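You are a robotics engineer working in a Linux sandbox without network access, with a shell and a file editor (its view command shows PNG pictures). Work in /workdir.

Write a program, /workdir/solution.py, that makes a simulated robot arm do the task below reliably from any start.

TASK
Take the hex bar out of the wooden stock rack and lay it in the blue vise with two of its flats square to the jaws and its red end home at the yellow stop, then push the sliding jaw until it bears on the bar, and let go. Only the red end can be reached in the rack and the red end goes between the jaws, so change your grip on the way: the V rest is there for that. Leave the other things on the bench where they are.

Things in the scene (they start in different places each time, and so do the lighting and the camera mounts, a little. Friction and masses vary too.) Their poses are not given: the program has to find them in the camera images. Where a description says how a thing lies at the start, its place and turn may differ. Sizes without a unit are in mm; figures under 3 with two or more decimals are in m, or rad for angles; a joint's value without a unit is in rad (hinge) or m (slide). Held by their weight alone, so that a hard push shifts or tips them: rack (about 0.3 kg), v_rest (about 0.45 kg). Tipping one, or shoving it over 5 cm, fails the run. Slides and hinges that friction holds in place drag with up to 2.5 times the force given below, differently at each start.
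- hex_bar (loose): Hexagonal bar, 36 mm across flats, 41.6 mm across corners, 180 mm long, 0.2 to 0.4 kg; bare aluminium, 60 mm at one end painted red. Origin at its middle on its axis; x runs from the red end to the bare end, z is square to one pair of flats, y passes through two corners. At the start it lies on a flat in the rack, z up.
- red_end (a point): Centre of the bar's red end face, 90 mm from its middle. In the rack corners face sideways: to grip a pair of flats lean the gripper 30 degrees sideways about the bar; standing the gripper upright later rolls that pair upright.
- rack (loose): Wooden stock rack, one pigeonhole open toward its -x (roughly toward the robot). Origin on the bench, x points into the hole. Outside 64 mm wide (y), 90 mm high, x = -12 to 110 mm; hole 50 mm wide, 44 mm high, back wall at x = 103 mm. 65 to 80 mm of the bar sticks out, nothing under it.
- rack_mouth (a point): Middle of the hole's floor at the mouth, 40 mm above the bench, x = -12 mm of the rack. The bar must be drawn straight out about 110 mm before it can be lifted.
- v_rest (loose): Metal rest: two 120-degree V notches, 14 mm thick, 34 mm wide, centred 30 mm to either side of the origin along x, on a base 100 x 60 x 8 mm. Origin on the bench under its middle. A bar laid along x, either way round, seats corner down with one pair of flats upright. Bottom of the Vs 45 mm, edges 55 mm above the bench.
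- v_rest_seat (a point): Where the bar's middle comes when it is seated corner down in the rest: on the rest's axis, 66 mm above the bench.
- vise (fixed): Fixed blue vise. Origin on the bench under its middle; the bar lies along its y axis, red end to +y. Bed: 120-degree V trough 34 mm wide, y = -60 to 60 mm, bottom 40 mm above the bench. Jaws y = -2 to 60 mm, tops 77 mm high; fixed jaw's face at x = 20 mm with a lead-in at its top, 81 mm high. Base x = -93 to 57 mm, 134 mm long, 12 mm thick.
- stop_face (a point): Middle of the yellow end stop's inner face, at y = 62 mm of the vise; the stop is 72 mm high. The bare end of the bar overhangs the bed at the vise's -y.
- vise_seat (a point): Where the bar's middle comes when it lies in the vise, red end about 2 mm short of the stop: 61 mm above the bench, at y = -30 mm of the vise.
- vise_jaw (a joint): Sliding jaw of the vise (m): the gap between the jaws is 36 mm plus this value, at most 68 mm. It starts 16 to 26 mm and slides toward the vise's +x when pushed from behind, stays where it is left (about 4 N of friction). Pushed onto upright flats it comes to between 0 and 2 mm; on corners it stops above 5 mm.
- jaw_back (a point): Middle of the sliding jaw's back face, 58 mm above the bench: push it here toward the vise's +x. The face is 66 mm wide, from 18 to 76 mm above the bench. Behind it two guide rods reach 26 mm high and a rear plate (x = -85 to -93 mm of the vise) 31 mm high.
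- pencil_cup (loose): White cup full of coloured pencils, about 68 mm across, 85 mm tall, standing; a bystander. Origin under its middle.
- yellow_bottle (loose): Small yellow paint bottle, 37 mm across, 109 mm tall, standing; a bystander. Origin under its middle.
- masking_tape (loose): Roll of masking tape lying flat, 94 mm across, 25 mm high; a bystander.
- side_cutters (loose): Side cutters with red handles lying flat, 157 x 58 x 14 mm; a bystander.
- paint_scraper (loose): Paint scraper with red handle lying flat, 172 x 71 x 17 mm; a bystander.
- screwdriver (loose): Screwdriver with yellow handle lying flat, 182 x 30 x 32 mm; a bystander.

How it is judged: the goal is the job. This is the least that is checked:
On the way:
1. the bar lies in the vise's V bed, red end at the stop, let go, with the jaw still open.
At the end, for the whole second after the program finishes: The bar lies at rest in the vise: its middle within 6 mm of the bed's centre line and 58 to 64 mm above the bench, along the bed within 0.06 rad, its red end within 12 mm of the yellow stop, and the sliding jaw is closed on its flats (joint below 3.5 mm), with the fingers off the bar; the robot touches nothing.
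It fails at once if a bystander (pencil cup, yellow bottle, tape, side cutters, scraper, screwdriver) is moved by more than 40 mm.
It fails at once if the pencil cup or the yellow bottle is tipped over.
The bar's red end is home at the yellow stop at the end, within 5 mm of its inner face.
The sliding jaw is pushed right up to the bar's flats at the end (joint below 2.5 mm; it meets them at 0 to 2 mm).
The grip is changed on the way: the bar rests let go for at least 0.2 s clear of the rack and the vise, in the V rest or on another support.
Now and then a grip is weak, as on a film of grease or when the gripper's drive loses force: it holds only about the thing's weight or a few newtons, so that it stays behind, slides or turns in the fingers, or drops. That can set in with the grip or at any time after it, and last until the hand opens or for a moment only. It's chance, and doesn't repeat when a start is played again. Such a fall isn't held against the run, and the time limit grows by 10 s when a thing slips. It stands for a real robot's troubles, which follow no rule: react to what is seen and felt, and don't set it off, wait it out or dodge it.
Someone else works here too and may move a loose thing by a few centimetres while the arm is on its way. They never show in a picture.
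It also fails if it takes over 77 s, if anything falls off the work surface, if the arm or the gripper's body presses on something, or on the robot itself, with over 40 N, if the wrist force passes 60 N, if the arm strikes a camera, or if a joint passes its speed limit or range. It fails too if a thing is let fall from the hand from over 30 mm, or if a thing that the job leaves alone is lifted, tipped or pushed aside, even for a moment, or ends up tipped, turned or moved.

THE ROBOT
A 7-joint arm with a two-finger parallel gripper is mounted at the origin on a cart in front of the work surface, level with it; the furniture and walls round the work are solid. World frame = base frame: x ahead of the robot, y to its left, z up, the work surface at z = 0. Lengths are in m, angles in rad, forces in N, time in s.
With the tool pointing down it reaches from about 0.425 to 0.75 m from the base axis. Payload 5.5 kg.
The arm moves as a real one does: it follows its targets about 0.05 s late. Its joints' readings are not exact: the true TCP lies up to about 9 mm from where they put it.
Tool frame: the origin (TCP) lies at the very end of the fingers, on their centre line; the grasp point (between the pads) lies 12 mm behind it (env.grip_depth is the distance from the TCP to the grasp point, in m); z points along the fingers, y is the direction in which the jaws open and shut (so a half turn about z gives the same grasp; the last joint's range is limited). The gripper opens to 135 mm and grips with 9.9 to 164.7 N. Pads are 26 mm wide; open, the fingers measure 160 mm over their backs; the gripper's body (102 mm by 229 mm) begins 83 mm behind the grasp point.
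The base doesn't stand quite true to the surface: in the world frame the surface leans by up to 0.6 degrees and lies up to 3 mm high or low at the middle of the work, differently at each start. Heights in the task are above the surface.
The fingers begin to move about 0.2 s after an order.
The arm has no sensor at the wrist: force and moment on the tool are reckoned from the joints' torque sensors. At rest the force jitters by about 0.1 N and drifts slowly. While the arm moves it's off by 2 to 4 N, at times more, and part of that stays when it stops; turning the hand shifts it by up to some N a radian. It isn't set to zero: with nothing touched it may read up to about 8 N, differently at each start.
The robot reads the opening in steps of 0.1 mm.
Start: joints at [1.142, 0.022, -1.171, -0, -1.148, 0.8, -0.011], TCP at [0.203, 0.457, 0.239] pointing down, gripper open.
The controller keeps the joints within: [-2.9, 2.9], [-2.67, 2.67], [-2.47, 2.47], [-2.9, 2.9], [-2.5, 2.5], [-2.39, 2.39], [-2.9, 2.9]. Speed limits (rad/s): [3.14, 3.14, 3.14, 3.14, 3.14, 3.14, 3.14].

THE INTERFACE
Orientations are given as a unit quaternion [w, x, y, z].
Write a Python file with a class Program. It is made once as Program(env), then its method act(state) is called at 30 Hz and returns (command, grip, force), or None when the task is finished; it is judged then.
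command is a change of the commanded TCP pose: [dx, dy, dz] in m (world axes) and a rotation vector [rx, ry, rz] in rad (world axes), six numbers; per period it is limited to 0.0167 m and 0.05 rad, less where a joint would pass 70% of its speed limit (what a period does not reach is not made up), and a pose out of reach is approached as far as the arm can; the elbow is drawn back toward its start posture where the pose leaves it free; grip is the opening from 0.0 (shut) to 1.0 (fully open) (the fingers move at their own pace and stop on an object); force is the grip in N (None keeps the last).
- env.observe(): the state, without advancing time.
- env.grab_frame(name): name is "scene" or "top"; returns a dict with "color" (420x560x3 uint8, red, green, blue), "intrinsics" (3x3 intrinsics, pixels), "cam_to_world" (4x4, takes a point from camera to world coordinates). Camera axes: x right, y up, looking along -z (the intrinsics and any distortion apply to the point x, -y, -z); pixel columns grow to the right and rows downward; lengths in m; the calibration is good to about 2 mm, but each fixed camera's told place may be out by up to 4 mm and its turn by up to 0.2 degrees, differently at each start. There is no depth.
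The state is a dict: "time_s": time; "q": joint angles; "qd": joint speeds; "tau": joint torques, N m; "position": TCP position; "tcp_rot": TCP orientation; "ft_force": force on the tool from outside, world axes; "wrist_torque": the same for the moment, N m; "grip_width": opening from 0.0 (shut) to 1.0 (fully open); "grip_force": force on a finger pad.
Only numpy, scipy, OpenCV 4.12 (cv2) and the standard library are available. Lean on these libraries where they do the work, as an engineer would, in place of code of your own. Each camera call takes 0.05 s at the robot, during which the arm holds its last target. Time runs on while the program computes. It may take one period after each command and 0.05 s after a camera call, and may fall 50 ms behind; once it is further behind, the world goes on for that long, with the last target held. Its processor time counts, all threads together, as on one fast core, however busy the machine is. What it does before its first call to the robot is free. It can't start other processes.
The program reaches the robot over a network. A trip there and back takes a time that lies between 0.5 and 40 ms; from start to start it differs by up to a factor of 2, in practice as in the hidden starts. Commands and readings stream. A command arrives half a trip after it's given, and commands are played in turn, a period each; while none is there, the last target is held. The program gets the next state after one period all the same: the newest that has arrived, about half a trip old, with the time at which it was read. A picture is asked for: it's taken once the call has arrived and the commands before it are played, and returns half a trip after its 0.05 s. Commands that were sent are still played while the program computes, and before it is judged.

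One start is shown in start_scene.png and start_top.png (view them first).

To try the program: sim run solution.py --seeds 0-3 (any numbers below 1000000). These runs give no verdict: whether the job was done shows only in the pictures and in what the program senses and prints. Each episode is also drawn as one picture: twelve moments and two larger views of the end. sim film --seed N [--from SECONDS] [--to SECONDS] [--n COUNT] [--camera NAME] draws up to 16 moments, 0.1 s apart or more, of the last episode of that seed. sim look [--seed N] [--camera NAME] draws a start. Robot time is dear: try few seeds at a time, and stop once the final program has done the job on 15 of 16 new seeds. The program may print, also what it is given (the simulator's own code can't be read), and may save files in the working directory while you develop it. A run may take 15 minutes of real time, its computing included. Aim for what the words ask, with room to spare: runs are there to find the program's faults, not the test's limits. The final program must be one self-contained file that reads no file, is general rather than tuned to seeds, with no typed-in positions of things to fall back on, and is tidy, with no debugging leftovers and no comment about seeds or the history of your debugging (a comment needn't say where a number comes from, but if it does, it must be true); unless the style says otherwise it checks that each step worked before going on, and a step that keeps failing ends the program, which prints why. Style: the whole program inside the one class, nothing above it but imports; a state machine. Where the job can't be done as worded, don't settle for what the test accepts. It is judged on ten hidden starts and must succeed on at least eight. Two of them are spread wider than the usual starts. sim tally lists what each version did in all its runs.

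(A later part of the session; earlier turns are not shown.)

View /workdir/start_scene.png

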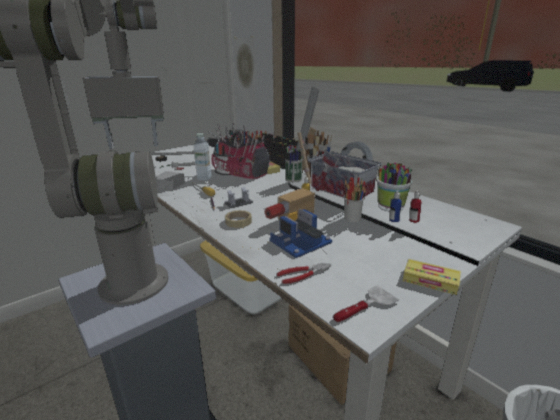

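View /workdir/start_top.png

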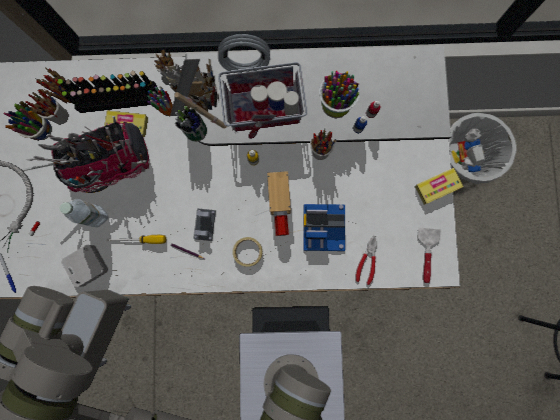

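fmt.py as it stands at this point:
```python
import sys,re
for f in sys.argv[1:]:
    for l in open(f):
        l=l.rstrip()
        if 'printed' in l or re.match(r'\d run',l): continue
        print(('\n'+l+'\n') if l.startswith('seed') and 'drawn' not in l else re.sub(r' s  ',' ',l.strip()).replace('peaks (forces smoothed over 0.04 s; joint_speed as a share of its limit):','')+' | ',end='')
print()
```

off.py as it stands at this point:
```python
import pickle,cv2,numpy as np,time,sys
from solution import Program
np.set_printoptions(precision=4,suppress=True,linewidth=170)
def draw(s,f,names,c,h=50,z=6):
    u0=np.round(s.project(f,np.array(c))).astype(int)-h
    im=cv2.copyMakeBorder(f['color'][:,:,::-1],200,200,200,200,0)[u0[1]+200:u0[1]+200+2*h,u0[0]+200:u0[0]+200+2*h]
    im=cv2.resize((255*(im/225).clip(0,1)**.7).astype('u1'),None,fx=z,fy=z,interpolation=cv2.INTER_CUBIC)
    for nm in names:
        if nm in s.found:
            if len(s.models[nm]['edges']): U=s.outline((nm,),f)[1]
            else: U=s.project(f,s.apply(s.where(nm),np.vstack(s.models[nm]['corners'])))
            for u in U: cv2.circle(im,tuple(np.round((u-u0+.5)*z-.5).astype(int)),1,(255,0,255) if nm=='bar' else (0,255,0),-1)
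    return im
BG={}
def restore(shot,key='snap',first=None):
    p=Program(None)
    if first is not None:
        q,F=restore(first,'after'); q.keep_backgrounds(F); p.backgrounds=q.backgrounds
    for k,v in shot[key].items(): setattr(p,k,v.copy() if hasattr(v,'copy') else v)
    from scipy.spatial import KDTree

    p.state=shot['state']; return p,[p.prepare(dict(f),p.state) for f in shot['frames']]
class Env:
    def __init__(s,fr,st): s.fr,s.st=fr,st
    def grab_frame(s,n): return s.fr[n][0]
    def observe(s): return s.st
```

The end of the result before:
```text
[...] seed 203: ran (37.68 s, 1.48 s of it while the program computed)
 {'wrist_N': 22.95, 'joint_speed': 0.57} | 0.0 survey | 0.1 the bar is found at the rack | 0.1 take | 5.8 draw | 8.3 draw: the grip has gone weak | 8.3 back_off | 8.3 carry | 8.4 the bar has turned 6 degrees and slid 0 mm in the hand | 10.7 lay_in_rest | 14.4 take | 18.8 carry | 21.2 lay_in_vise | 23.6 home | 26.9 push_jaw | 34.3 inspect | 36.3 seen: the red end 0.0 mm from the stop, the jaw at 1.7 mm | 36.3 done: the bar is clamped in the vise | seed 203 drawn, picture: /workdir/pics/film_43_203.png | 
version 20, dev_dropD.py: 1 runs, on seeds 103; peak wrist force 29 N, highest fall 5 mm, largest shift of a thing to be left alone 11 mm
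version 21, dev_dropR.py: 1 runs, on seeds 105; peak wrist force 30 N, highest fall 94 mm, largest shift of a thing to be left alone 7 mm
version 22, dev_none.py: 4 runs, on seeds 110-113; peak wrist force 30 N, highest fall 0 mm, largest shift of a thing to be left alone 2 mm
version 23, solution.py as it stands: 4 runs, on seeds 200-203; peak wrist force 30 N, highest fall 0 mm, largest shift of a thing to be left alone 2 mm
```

```bash
cd /workdir && for s in 204 205 206 207; do sim run solution.py --seeds $s > f_$s.txt 2>&1 & done; wait; python3 fmt.py f_20[4-7].txt; sim tally | tail -1
cat > ends.py <<'E'
import sys,glob,cv2,numpy as np
L=[cv2.imread(sorted(glob.glob(f'pics/film_*_{s}.png'),key=lambda f:int(f.split('_')[1]))[-1])[675:1020,:600] for s in sys.argv[1:]]
L=[cv2.resize(x,None,fx=1.5,fy=1.5,interpolation=cv2.INTER_CUBIC) for x in L]
cv2.imwrite('z.png',np.vstack([np.hstack(L[i:i+2]) for i in range(0,len(L),2)]))
E
python3 ends.py 200 201 202 203 204 205 206 207
```

View /workdir/z.png

```text

seed 204: ran (44.13 s, 2.34 s of it while the program computed)
 {'wrist_N': 31.63, 'joint_speed': 0.38} | 0.0 survey | 0.1 the bar is found at the rack | 0.1 take | 6.7 draw | 9.9 carry | 12.0 lay_in_rest | 15.7 take | 19.9 carry | 22.7 lay_in_vise | 25.8 home | 26.4 home: the red end does not reach the stop | 26.4 back_off | 27.1 carry | 28.3 lay_in_vise | 30.8 home | 33.7 push_jaw | 41.0 inspect | 42.8 seen: the red end 1.0 mm from the stop, the jaw at 0.7 mm | 42.8 done: the bar is clamped in the vise | seed 204 drawn, picture: /workdir/pics/film_46_204.png | 
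seed 205: ran (37.47 s, 2.13 s of it while the program computed)
 {'wrist_N': 34.98, 'joint_speed': 0.25} | 0.0 survey | 0.1 the bar is found at the rack | 0.1 take | 7.0 draw | 10.3 carry | 12.7 lay_in_rest | 16.4 take | 20.5 carry | 21.2 carry: the grip has gone weak | 21.2 back_off | 21.2 carry | 22.9 lay_in_vise | 25.9 home | 28.5 push_jaw | 34.6 inspect | 36.2 seen: the red end 0.1 mm from the stop, the jaw at 1.1 mm | 36.2 done: the bar is clamped in the vise | seed 205 drawn, picture: /workdir/pics/film_47_205.png | 
seed 206: ran (39.84 s, 1.65 s of it while the program computed)
 {'wrist_N': 30.82, 'joint_speed': 0.51} | 0.0 survey | 0.1 the bar is found at the rack | 0.1 take | 6.1 draw | 9.4 carry | 11.4 lay_in_rest | 15.3 take | 20.4 carry | 23.9 lay_in_vise | 26.5 home | 29.4 push_jaw | 36.9 inspect | 38.5 seen: the red end 1.8 mm from the stop, the jaw at 1.2 mm | 38.5 done: the bar is clamped in the vise | seed 206 drawn, picture: /workdir/pics/film_45_206.png | 
seed 207: ran (38.79 s, 1.2 s of it while the program computed)
 {'wrist_N': 28.28, 'joint_speed': 0.37} | 0.0 survey | 0.1 the bar is found at the rack | 0.1 take | 6.3 draw | 9.3 carry | 11.9 lay_in_rest | 15.7 take | 19.8 carry | 22.4 lay_in_vise | 25.1 home | 28.3 push_jaw | 35.8 inspect | 37.5 seen: the red end 0.8 mm from the stop, the jaw at 0.0 mm | 37.5 done: the bar is clamped in the vise | seed 207 drawn, picture: /workdir/pics/film_44_207.png | 
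version 23, solution.py as it stands: 8 runs, on seeds 200-207; peak wrist force 35 N, highest fall 0 mm, largest shift of a thing to be left alone 4 mm
```

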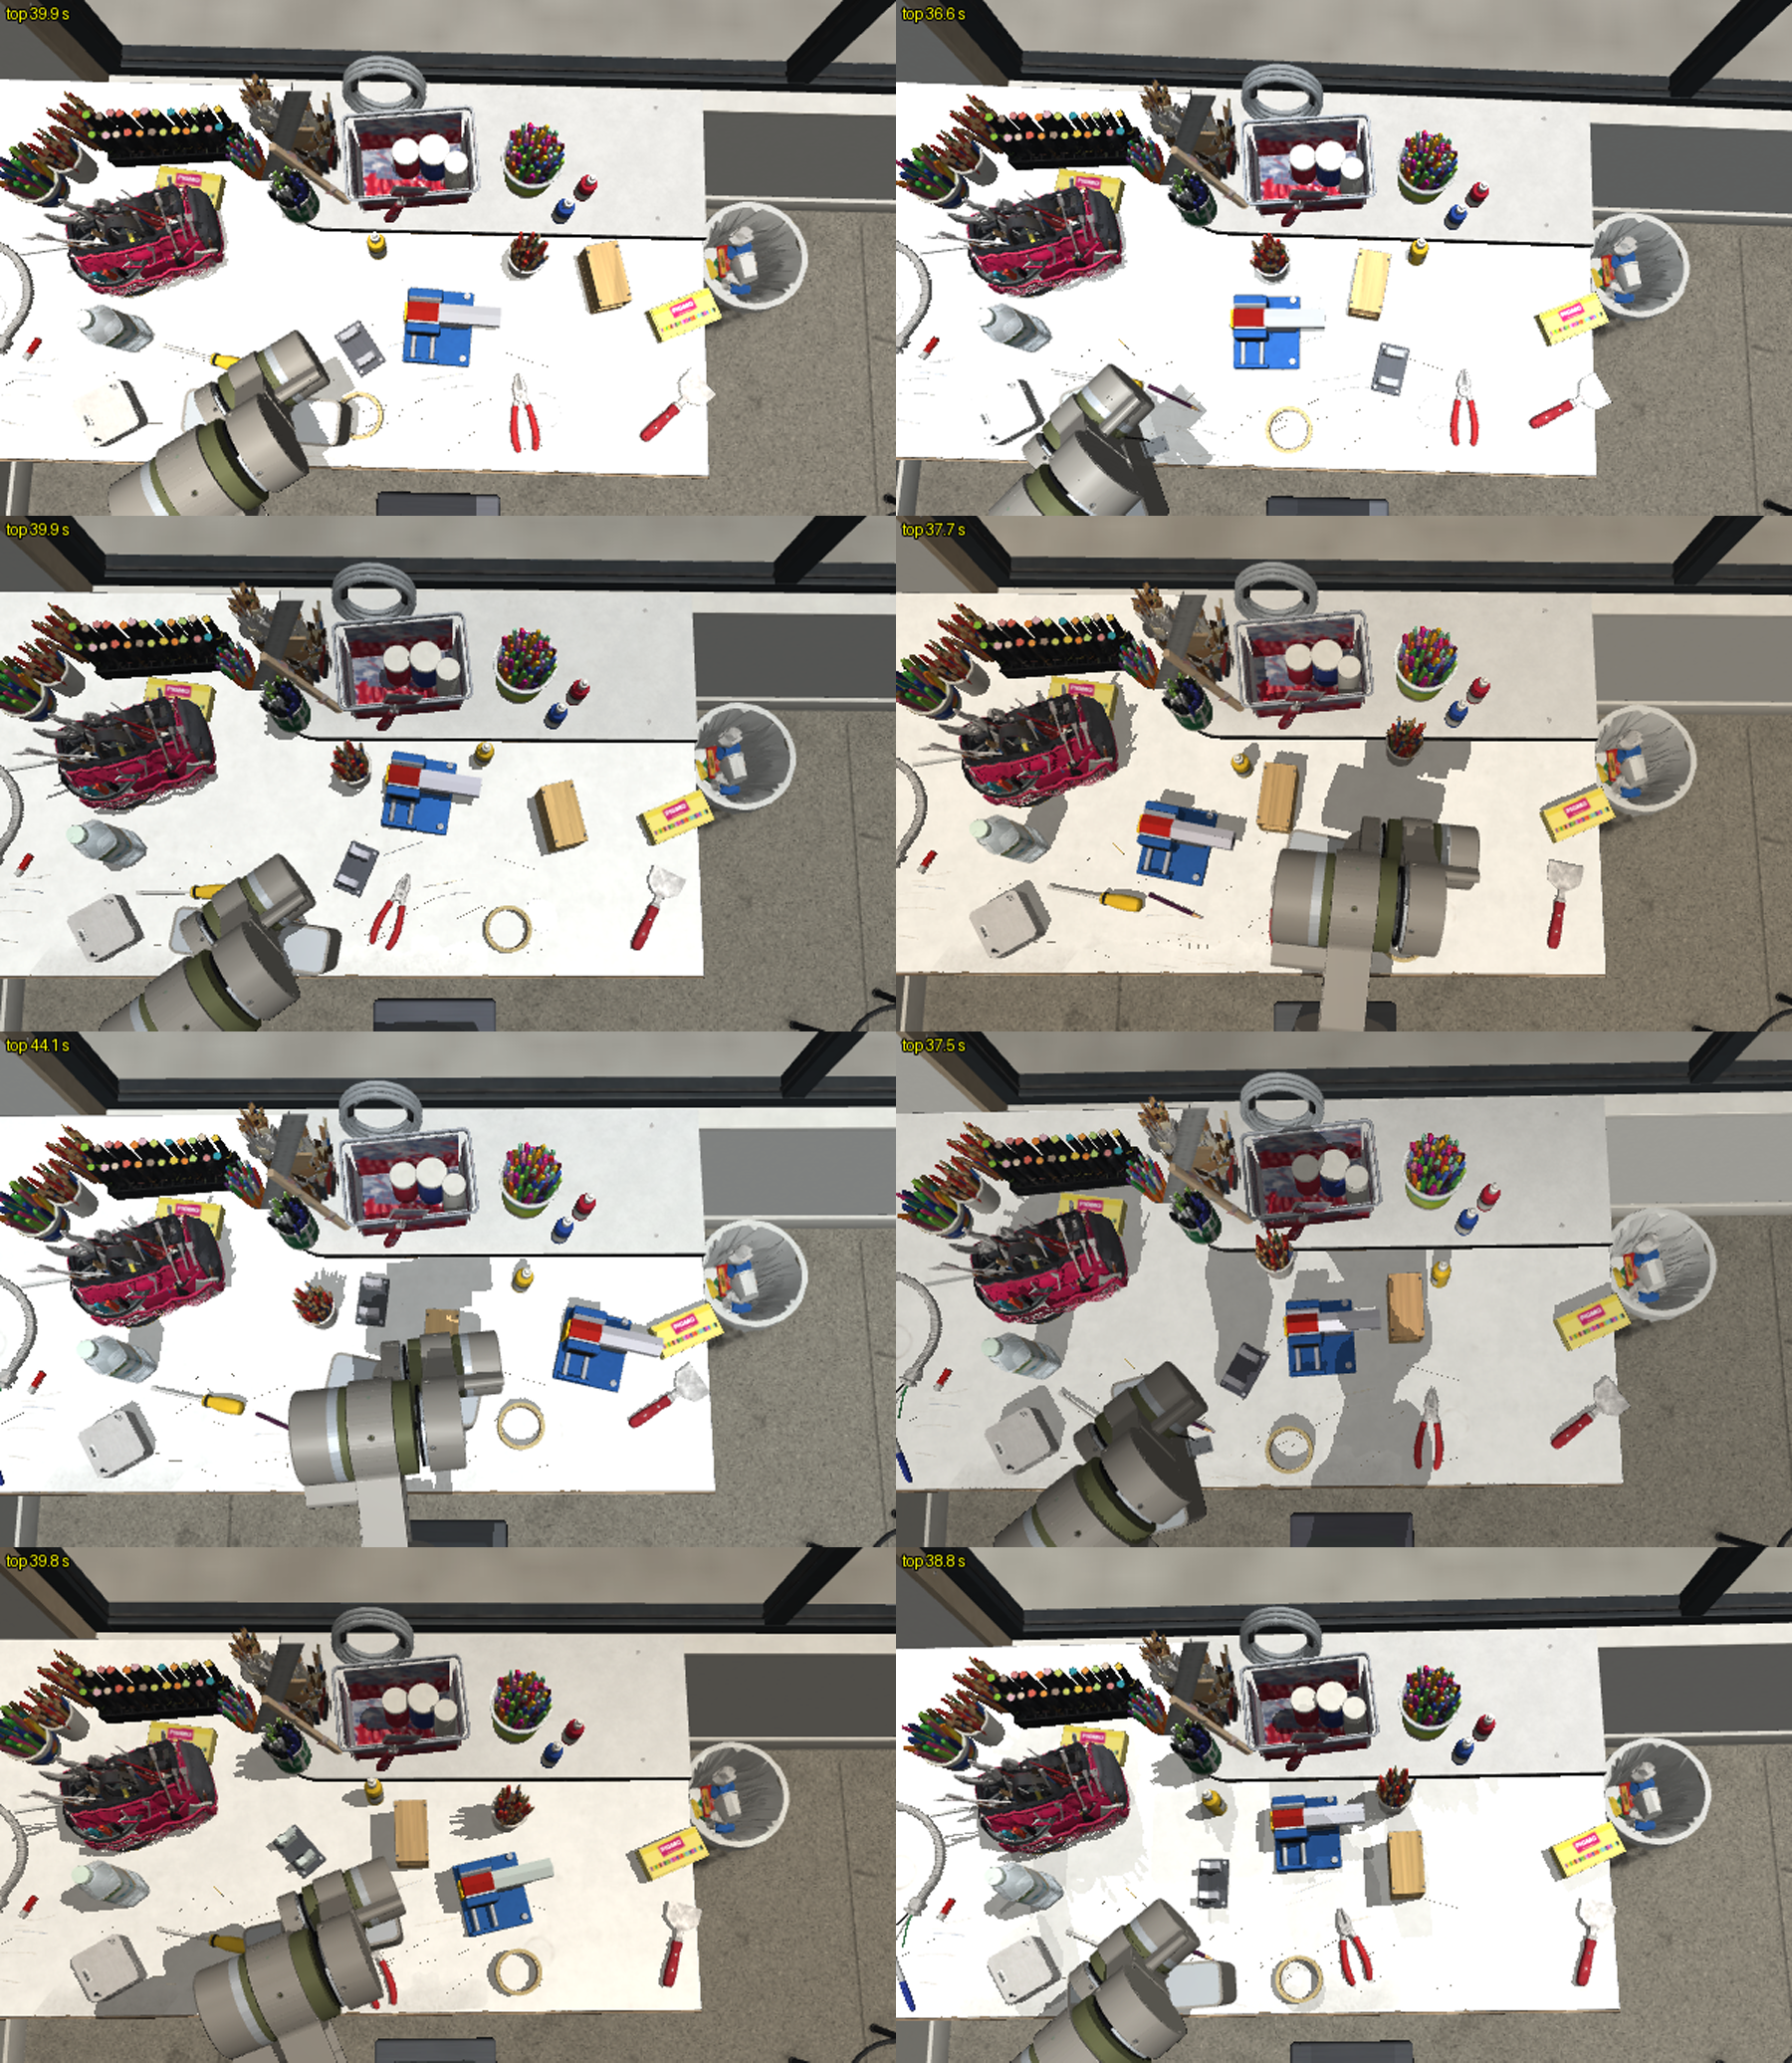

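```bash
cd /workdir && for g in "208 209 210 211" "212 213 214 215"; do for s in $g; do sim run solution.py --seeds $s > f_$s.txt 2>&1 & done; wait; done; python3 fmt.py f_20[89].txt f_21?.txt; sim tally | tail -1; python3 ends.py 208 209 210 211 212 213 214 215
```

View /workdir/z.png

```text

seed 208: ran (43.16 s, 1.19 s of it while the program computed)
 {'wrist_N': 33.31, 'joint_speed': 0.59} | 0.0 survey | 0.1 the bar is found at the rack | 0.1 take | 5.8 draw | 9.0 carry | 11.2 lay_in_rest | 14.9 take | 14.9 make_room | 14.9 the rack is in the bar's way: sliding it 6 mm | 20.7 take | 25.9 carry | 28.8 lay_in_vise | 31.2 home | 33.8 push_jaw | 40.1 inspect | 41.9 seen: the red end 0.0 mm from the stop, the jaw at 0.7 mm | 41.9 done: the bar is clamped in the vise | seed 208 drawn, picture: /workdir/pics/film_50_208.png | 
seed 209: ran (37.11 s, 0.9 s of it while the program computed)
 {'wrist_N': 27.13, 'joint_speed': 0.49} | 0.0 survey | 0.1 the bar is found at the rack | 0.1 take | 6.5 draw | 9.6 carry | 11.6 lay_in_rest | 15.5 take | 19.7 carry | 21.8 lay_in_vise | 24.2 home | 27.6 push_jaw | 34.0 inspect | 35.8 seen: the red end 1.0 mm from the stop, the jaw at 0.0 mm | 35.8 done: the bar is clamped in the vise | seed 209 drawn, picture: /workdir/pics/film_51_209.png | 
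seed 210: ran (42.31 s, 1.15 s of it while the program computed)
 {'wrist_N': 33.46, 'joint_speed': 0.39} | 0.0 survey | 0.1 the bar is found at the rack | 0.1 take | 5.4 draw | 8.5 carry | 10.7 lay_in_rest | 14.5 take | 18.7 carry | 21.7 lay_in_vise | 24.3 home | 25.0 home: the red end does not reach the stop | 25.0 back_off | 25.8 carry | 27.0 lay_in_vise | 29.6 home | 32.4 push_jaw | 39.3 inspect | 41.0 seen: the red end 0.7 mm from the stop, the jaw at 0.0 mm | 41.0 done: the bar is clamped in the vise | seed 210 drawn, picture: /workdir/pics/film_49_210.png | 
seed 211: ran (36.68 s, 1.06 s of it while the program computed)
 {'wrist_N': 29.77, 'joint_speed': 0.46} | 0.0 survey | 0.1 the bar is found at the rack | 0.1 take | 5.3 draw | 8.8 carry | 11.1 lay_in_rest | 14.8 take | 19.0 carry | 21.2 lay_in_vise | 23.8 home | 26.4 push_jaw | 33.9 inspect | 35.3 seen: the red end 0.4 mm from the stop, the jaw at 0.0 mm | 35.3 done: the bar is clamped in the vise | seed 211 drawn, picture: /workdir/pics/film_48_211.png | 
seed 212: ran (45.51 s, 1.43 s of it while the program computed)
 {'wrist_N': 32.04, 'joint_speed': 0.65} | 0.0 survey | 0.1 the bar is found at the rack | 0.1 take | 5.8 draw | 6.3 draw: the grip has gone weak | 6.3 back_off | 7.2 survey | 9.2 the bar is found at the rack | 9.2 take | 14.0 draw | 17.1 carry | 19.0 lay_in_rest | 22.7 take | 27.0 carry | 29.7 lay_in_vise | 32.1 home | 34.9 push_jaw | 42.5 inspect | 44.2 seen: the red end 1.1 mm from the stop, the jaw at 1.0 mm | 44.2 done: the bar is clamped in the vise | seed 212 drawn, picture: /workdir/pics/film_52_212.png | 
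seed 213: ran (1.7 s, 0.28 s of it while the program computed)
 {'wrist_N': 0.03, 'joint_speed': 0.0} | 0.0 survey | 0.1 giving up: the bar is not to be seen | 
seed 214: ran (39.53 s, 0.96 s of it while the program computed)
 {'wrist_N': 27.07, 'joint_speed': 0.65} | 0.0 survey | 0.1 the bar is found at the rack | 0.1 take | 6.7 draw | 9.9 carry | 12.4 lay_in_rest | 16.4 take | 20.6 carry | 22.7 lay_in_vise | 25.7 home | 28.5 push_jaw | 36.0 inspect | 38.2 seen: the red end 0.0 mm from the stop, the jaw at 1.3 mm | 38.2 done: the bar is clamped in the vise | seed 214 drawn, picture: /workdir/pics/film_53_214.png | 
seed 215: ran (34.89 s, 0.92 s of it while the program computed)
 {'wrist_N': 32.1, 'joint_speed': 0.49} | 0.0 survey | 0.1 the bar is found at the rack | 0.1 take | 5.0 draw | 8.1 carry | 10.5 lay_in_rest | 14.1 take | 18.2 carry | 20.9 lay_in_vise | 23.2 home | 25.8 push_jaw | 32.0 inspect | 33.6 seen: the red end 0.1 mm from the stop, the jaw at 0.0 mm | 33.6 done: the bar is clamped in the vise | seed 215 drawn, picture: /workdir/pics/film_54_215.png | 
version 23, solution.py as it stands: 16 runs, on seeds 200-215; peak wrist force 35 N, highest fall 0 mm, largest shift of a thing to be left alone 4 mm
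Traceback (most recent call last):
  File "/workdir/ends.py", line 2, in <module>
    L=[cv2.imread(sorted(glob.glob(f'pics/film_*_{s}.png'),key=lambda f:int(f.split('_')[1]))[-1])[675:1020,:600] for s in sys.argv[1:]]
                  ~~~~~~~~~~~~~~~~~~~~~~~~~~~~~~~~~~~~~~~~~~~~~~~~~~~~~~~~~~~~~~~~~~~~~~~~~~~^^^^
IndexError: list index out of range
```

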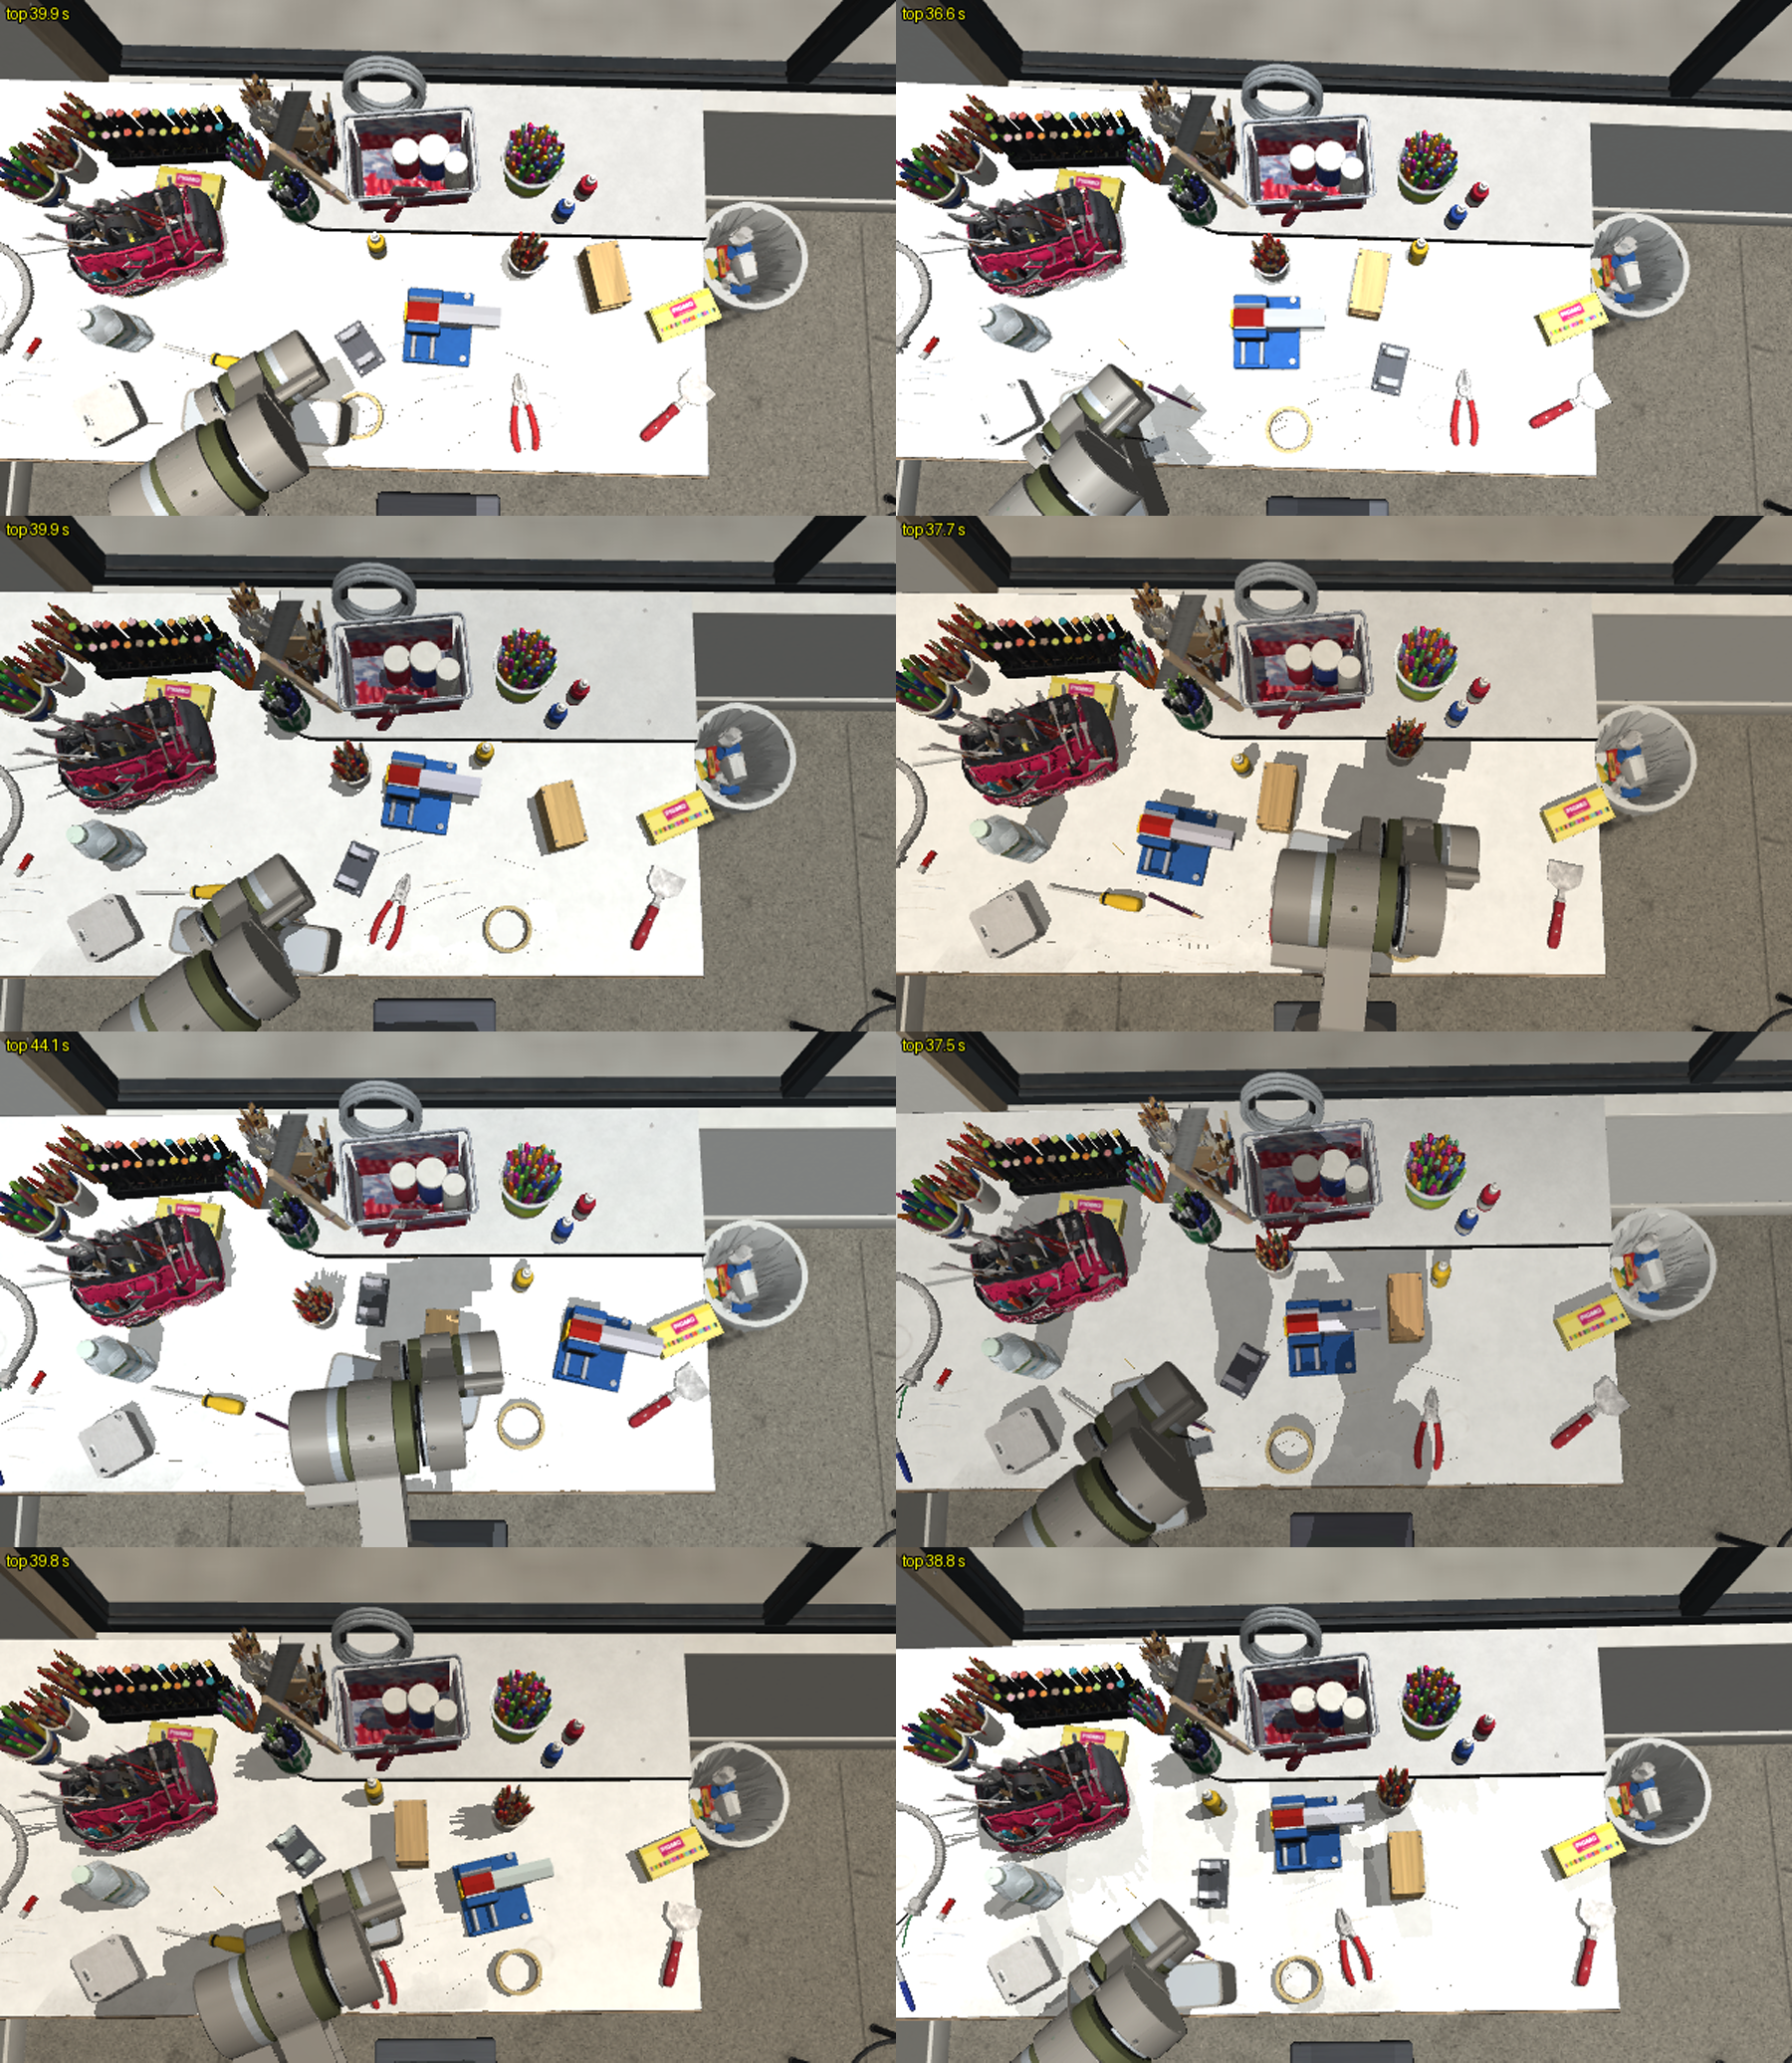

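```bash
cd /workdir && python3 ends.py 208 209 210 211 212 214 215 215; cp z.png ends.png; cat > grab.py <<'E'
import pickle,os
class Program:
    def __init__(s,env): s.env=env
    def act(s,st):
        fr={n:[s.env.grab_frame(n)] for n in('top','scene')}; i=os.urandom(4).hex()
        pickle.dump((fr,s.env.observe()),open(f'/workdir/data/g{i}.pkl','wb')); print('LOG',i)
E
sim run grab.py --seeds 213; mv data/g????????.pkl data/s213.pkl; export OMP_NUM_THREADS=1; cat > t12.py <<'E'
from off import *
fr,st=pickle.load(open(f'data/s213.pkl','rb')); p=Program(Env(fr,st)); p.act(st); F=p.pictures()
print(p.x[22:32],p.bystanders)
for n in('vise','rack','rest'): print(n,p.search(F[0],n,yaws=np.radians(np.arange(0,360,12))))
A=[np.hstack([f['color'][:,:,::-1] for f in F])]
A.append(cv2.cvtColor((255*np.hstack([F[0]['wood'],F[0]['red']])).astype('u1'),8))
A.append(np.hstack([cv2.resize(draw(p,f,['rack','vise','rest'],p.where('rack')[:3,3],70,4),(560,560)) for f in F]))
cv2.imwrite('z.png',np.vstack(A))
E
python3 t12.py
```

View /workdir/ends.png

View /workdir/z.png

```text
seed 213: ran (1.42 s)
  peaks (forces smoothed over 0.04 s; joint_speed as a share of its limit): {'wrist_N': 0.03, 'joint_speed': 0.0}
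  printed:
    LOG 0d97544f
1 run
  0.1 s  survey
  0.1 s  giving up: the bar is not to be seen
[ 0.6407  0.2529  0.2437  0.0237  0.6004  0.0343 -0.0027  0.6311 -0.1692  0.0301] {'cup': array([0.5394, 0.0408]), 'bottle': array([ 0.724 , -0.1472])}
vise (array([0.6433, 0.2516, 0.2094]), np.float64(0.9634580016136169))
rack (array([ 0.6001,  0.0379, -0.0524]), np.float64(0.9979057025338989))
rest (array([ 0.6305, -0.1682,  0.0524]), np.float64(0.8040628954768181))
```

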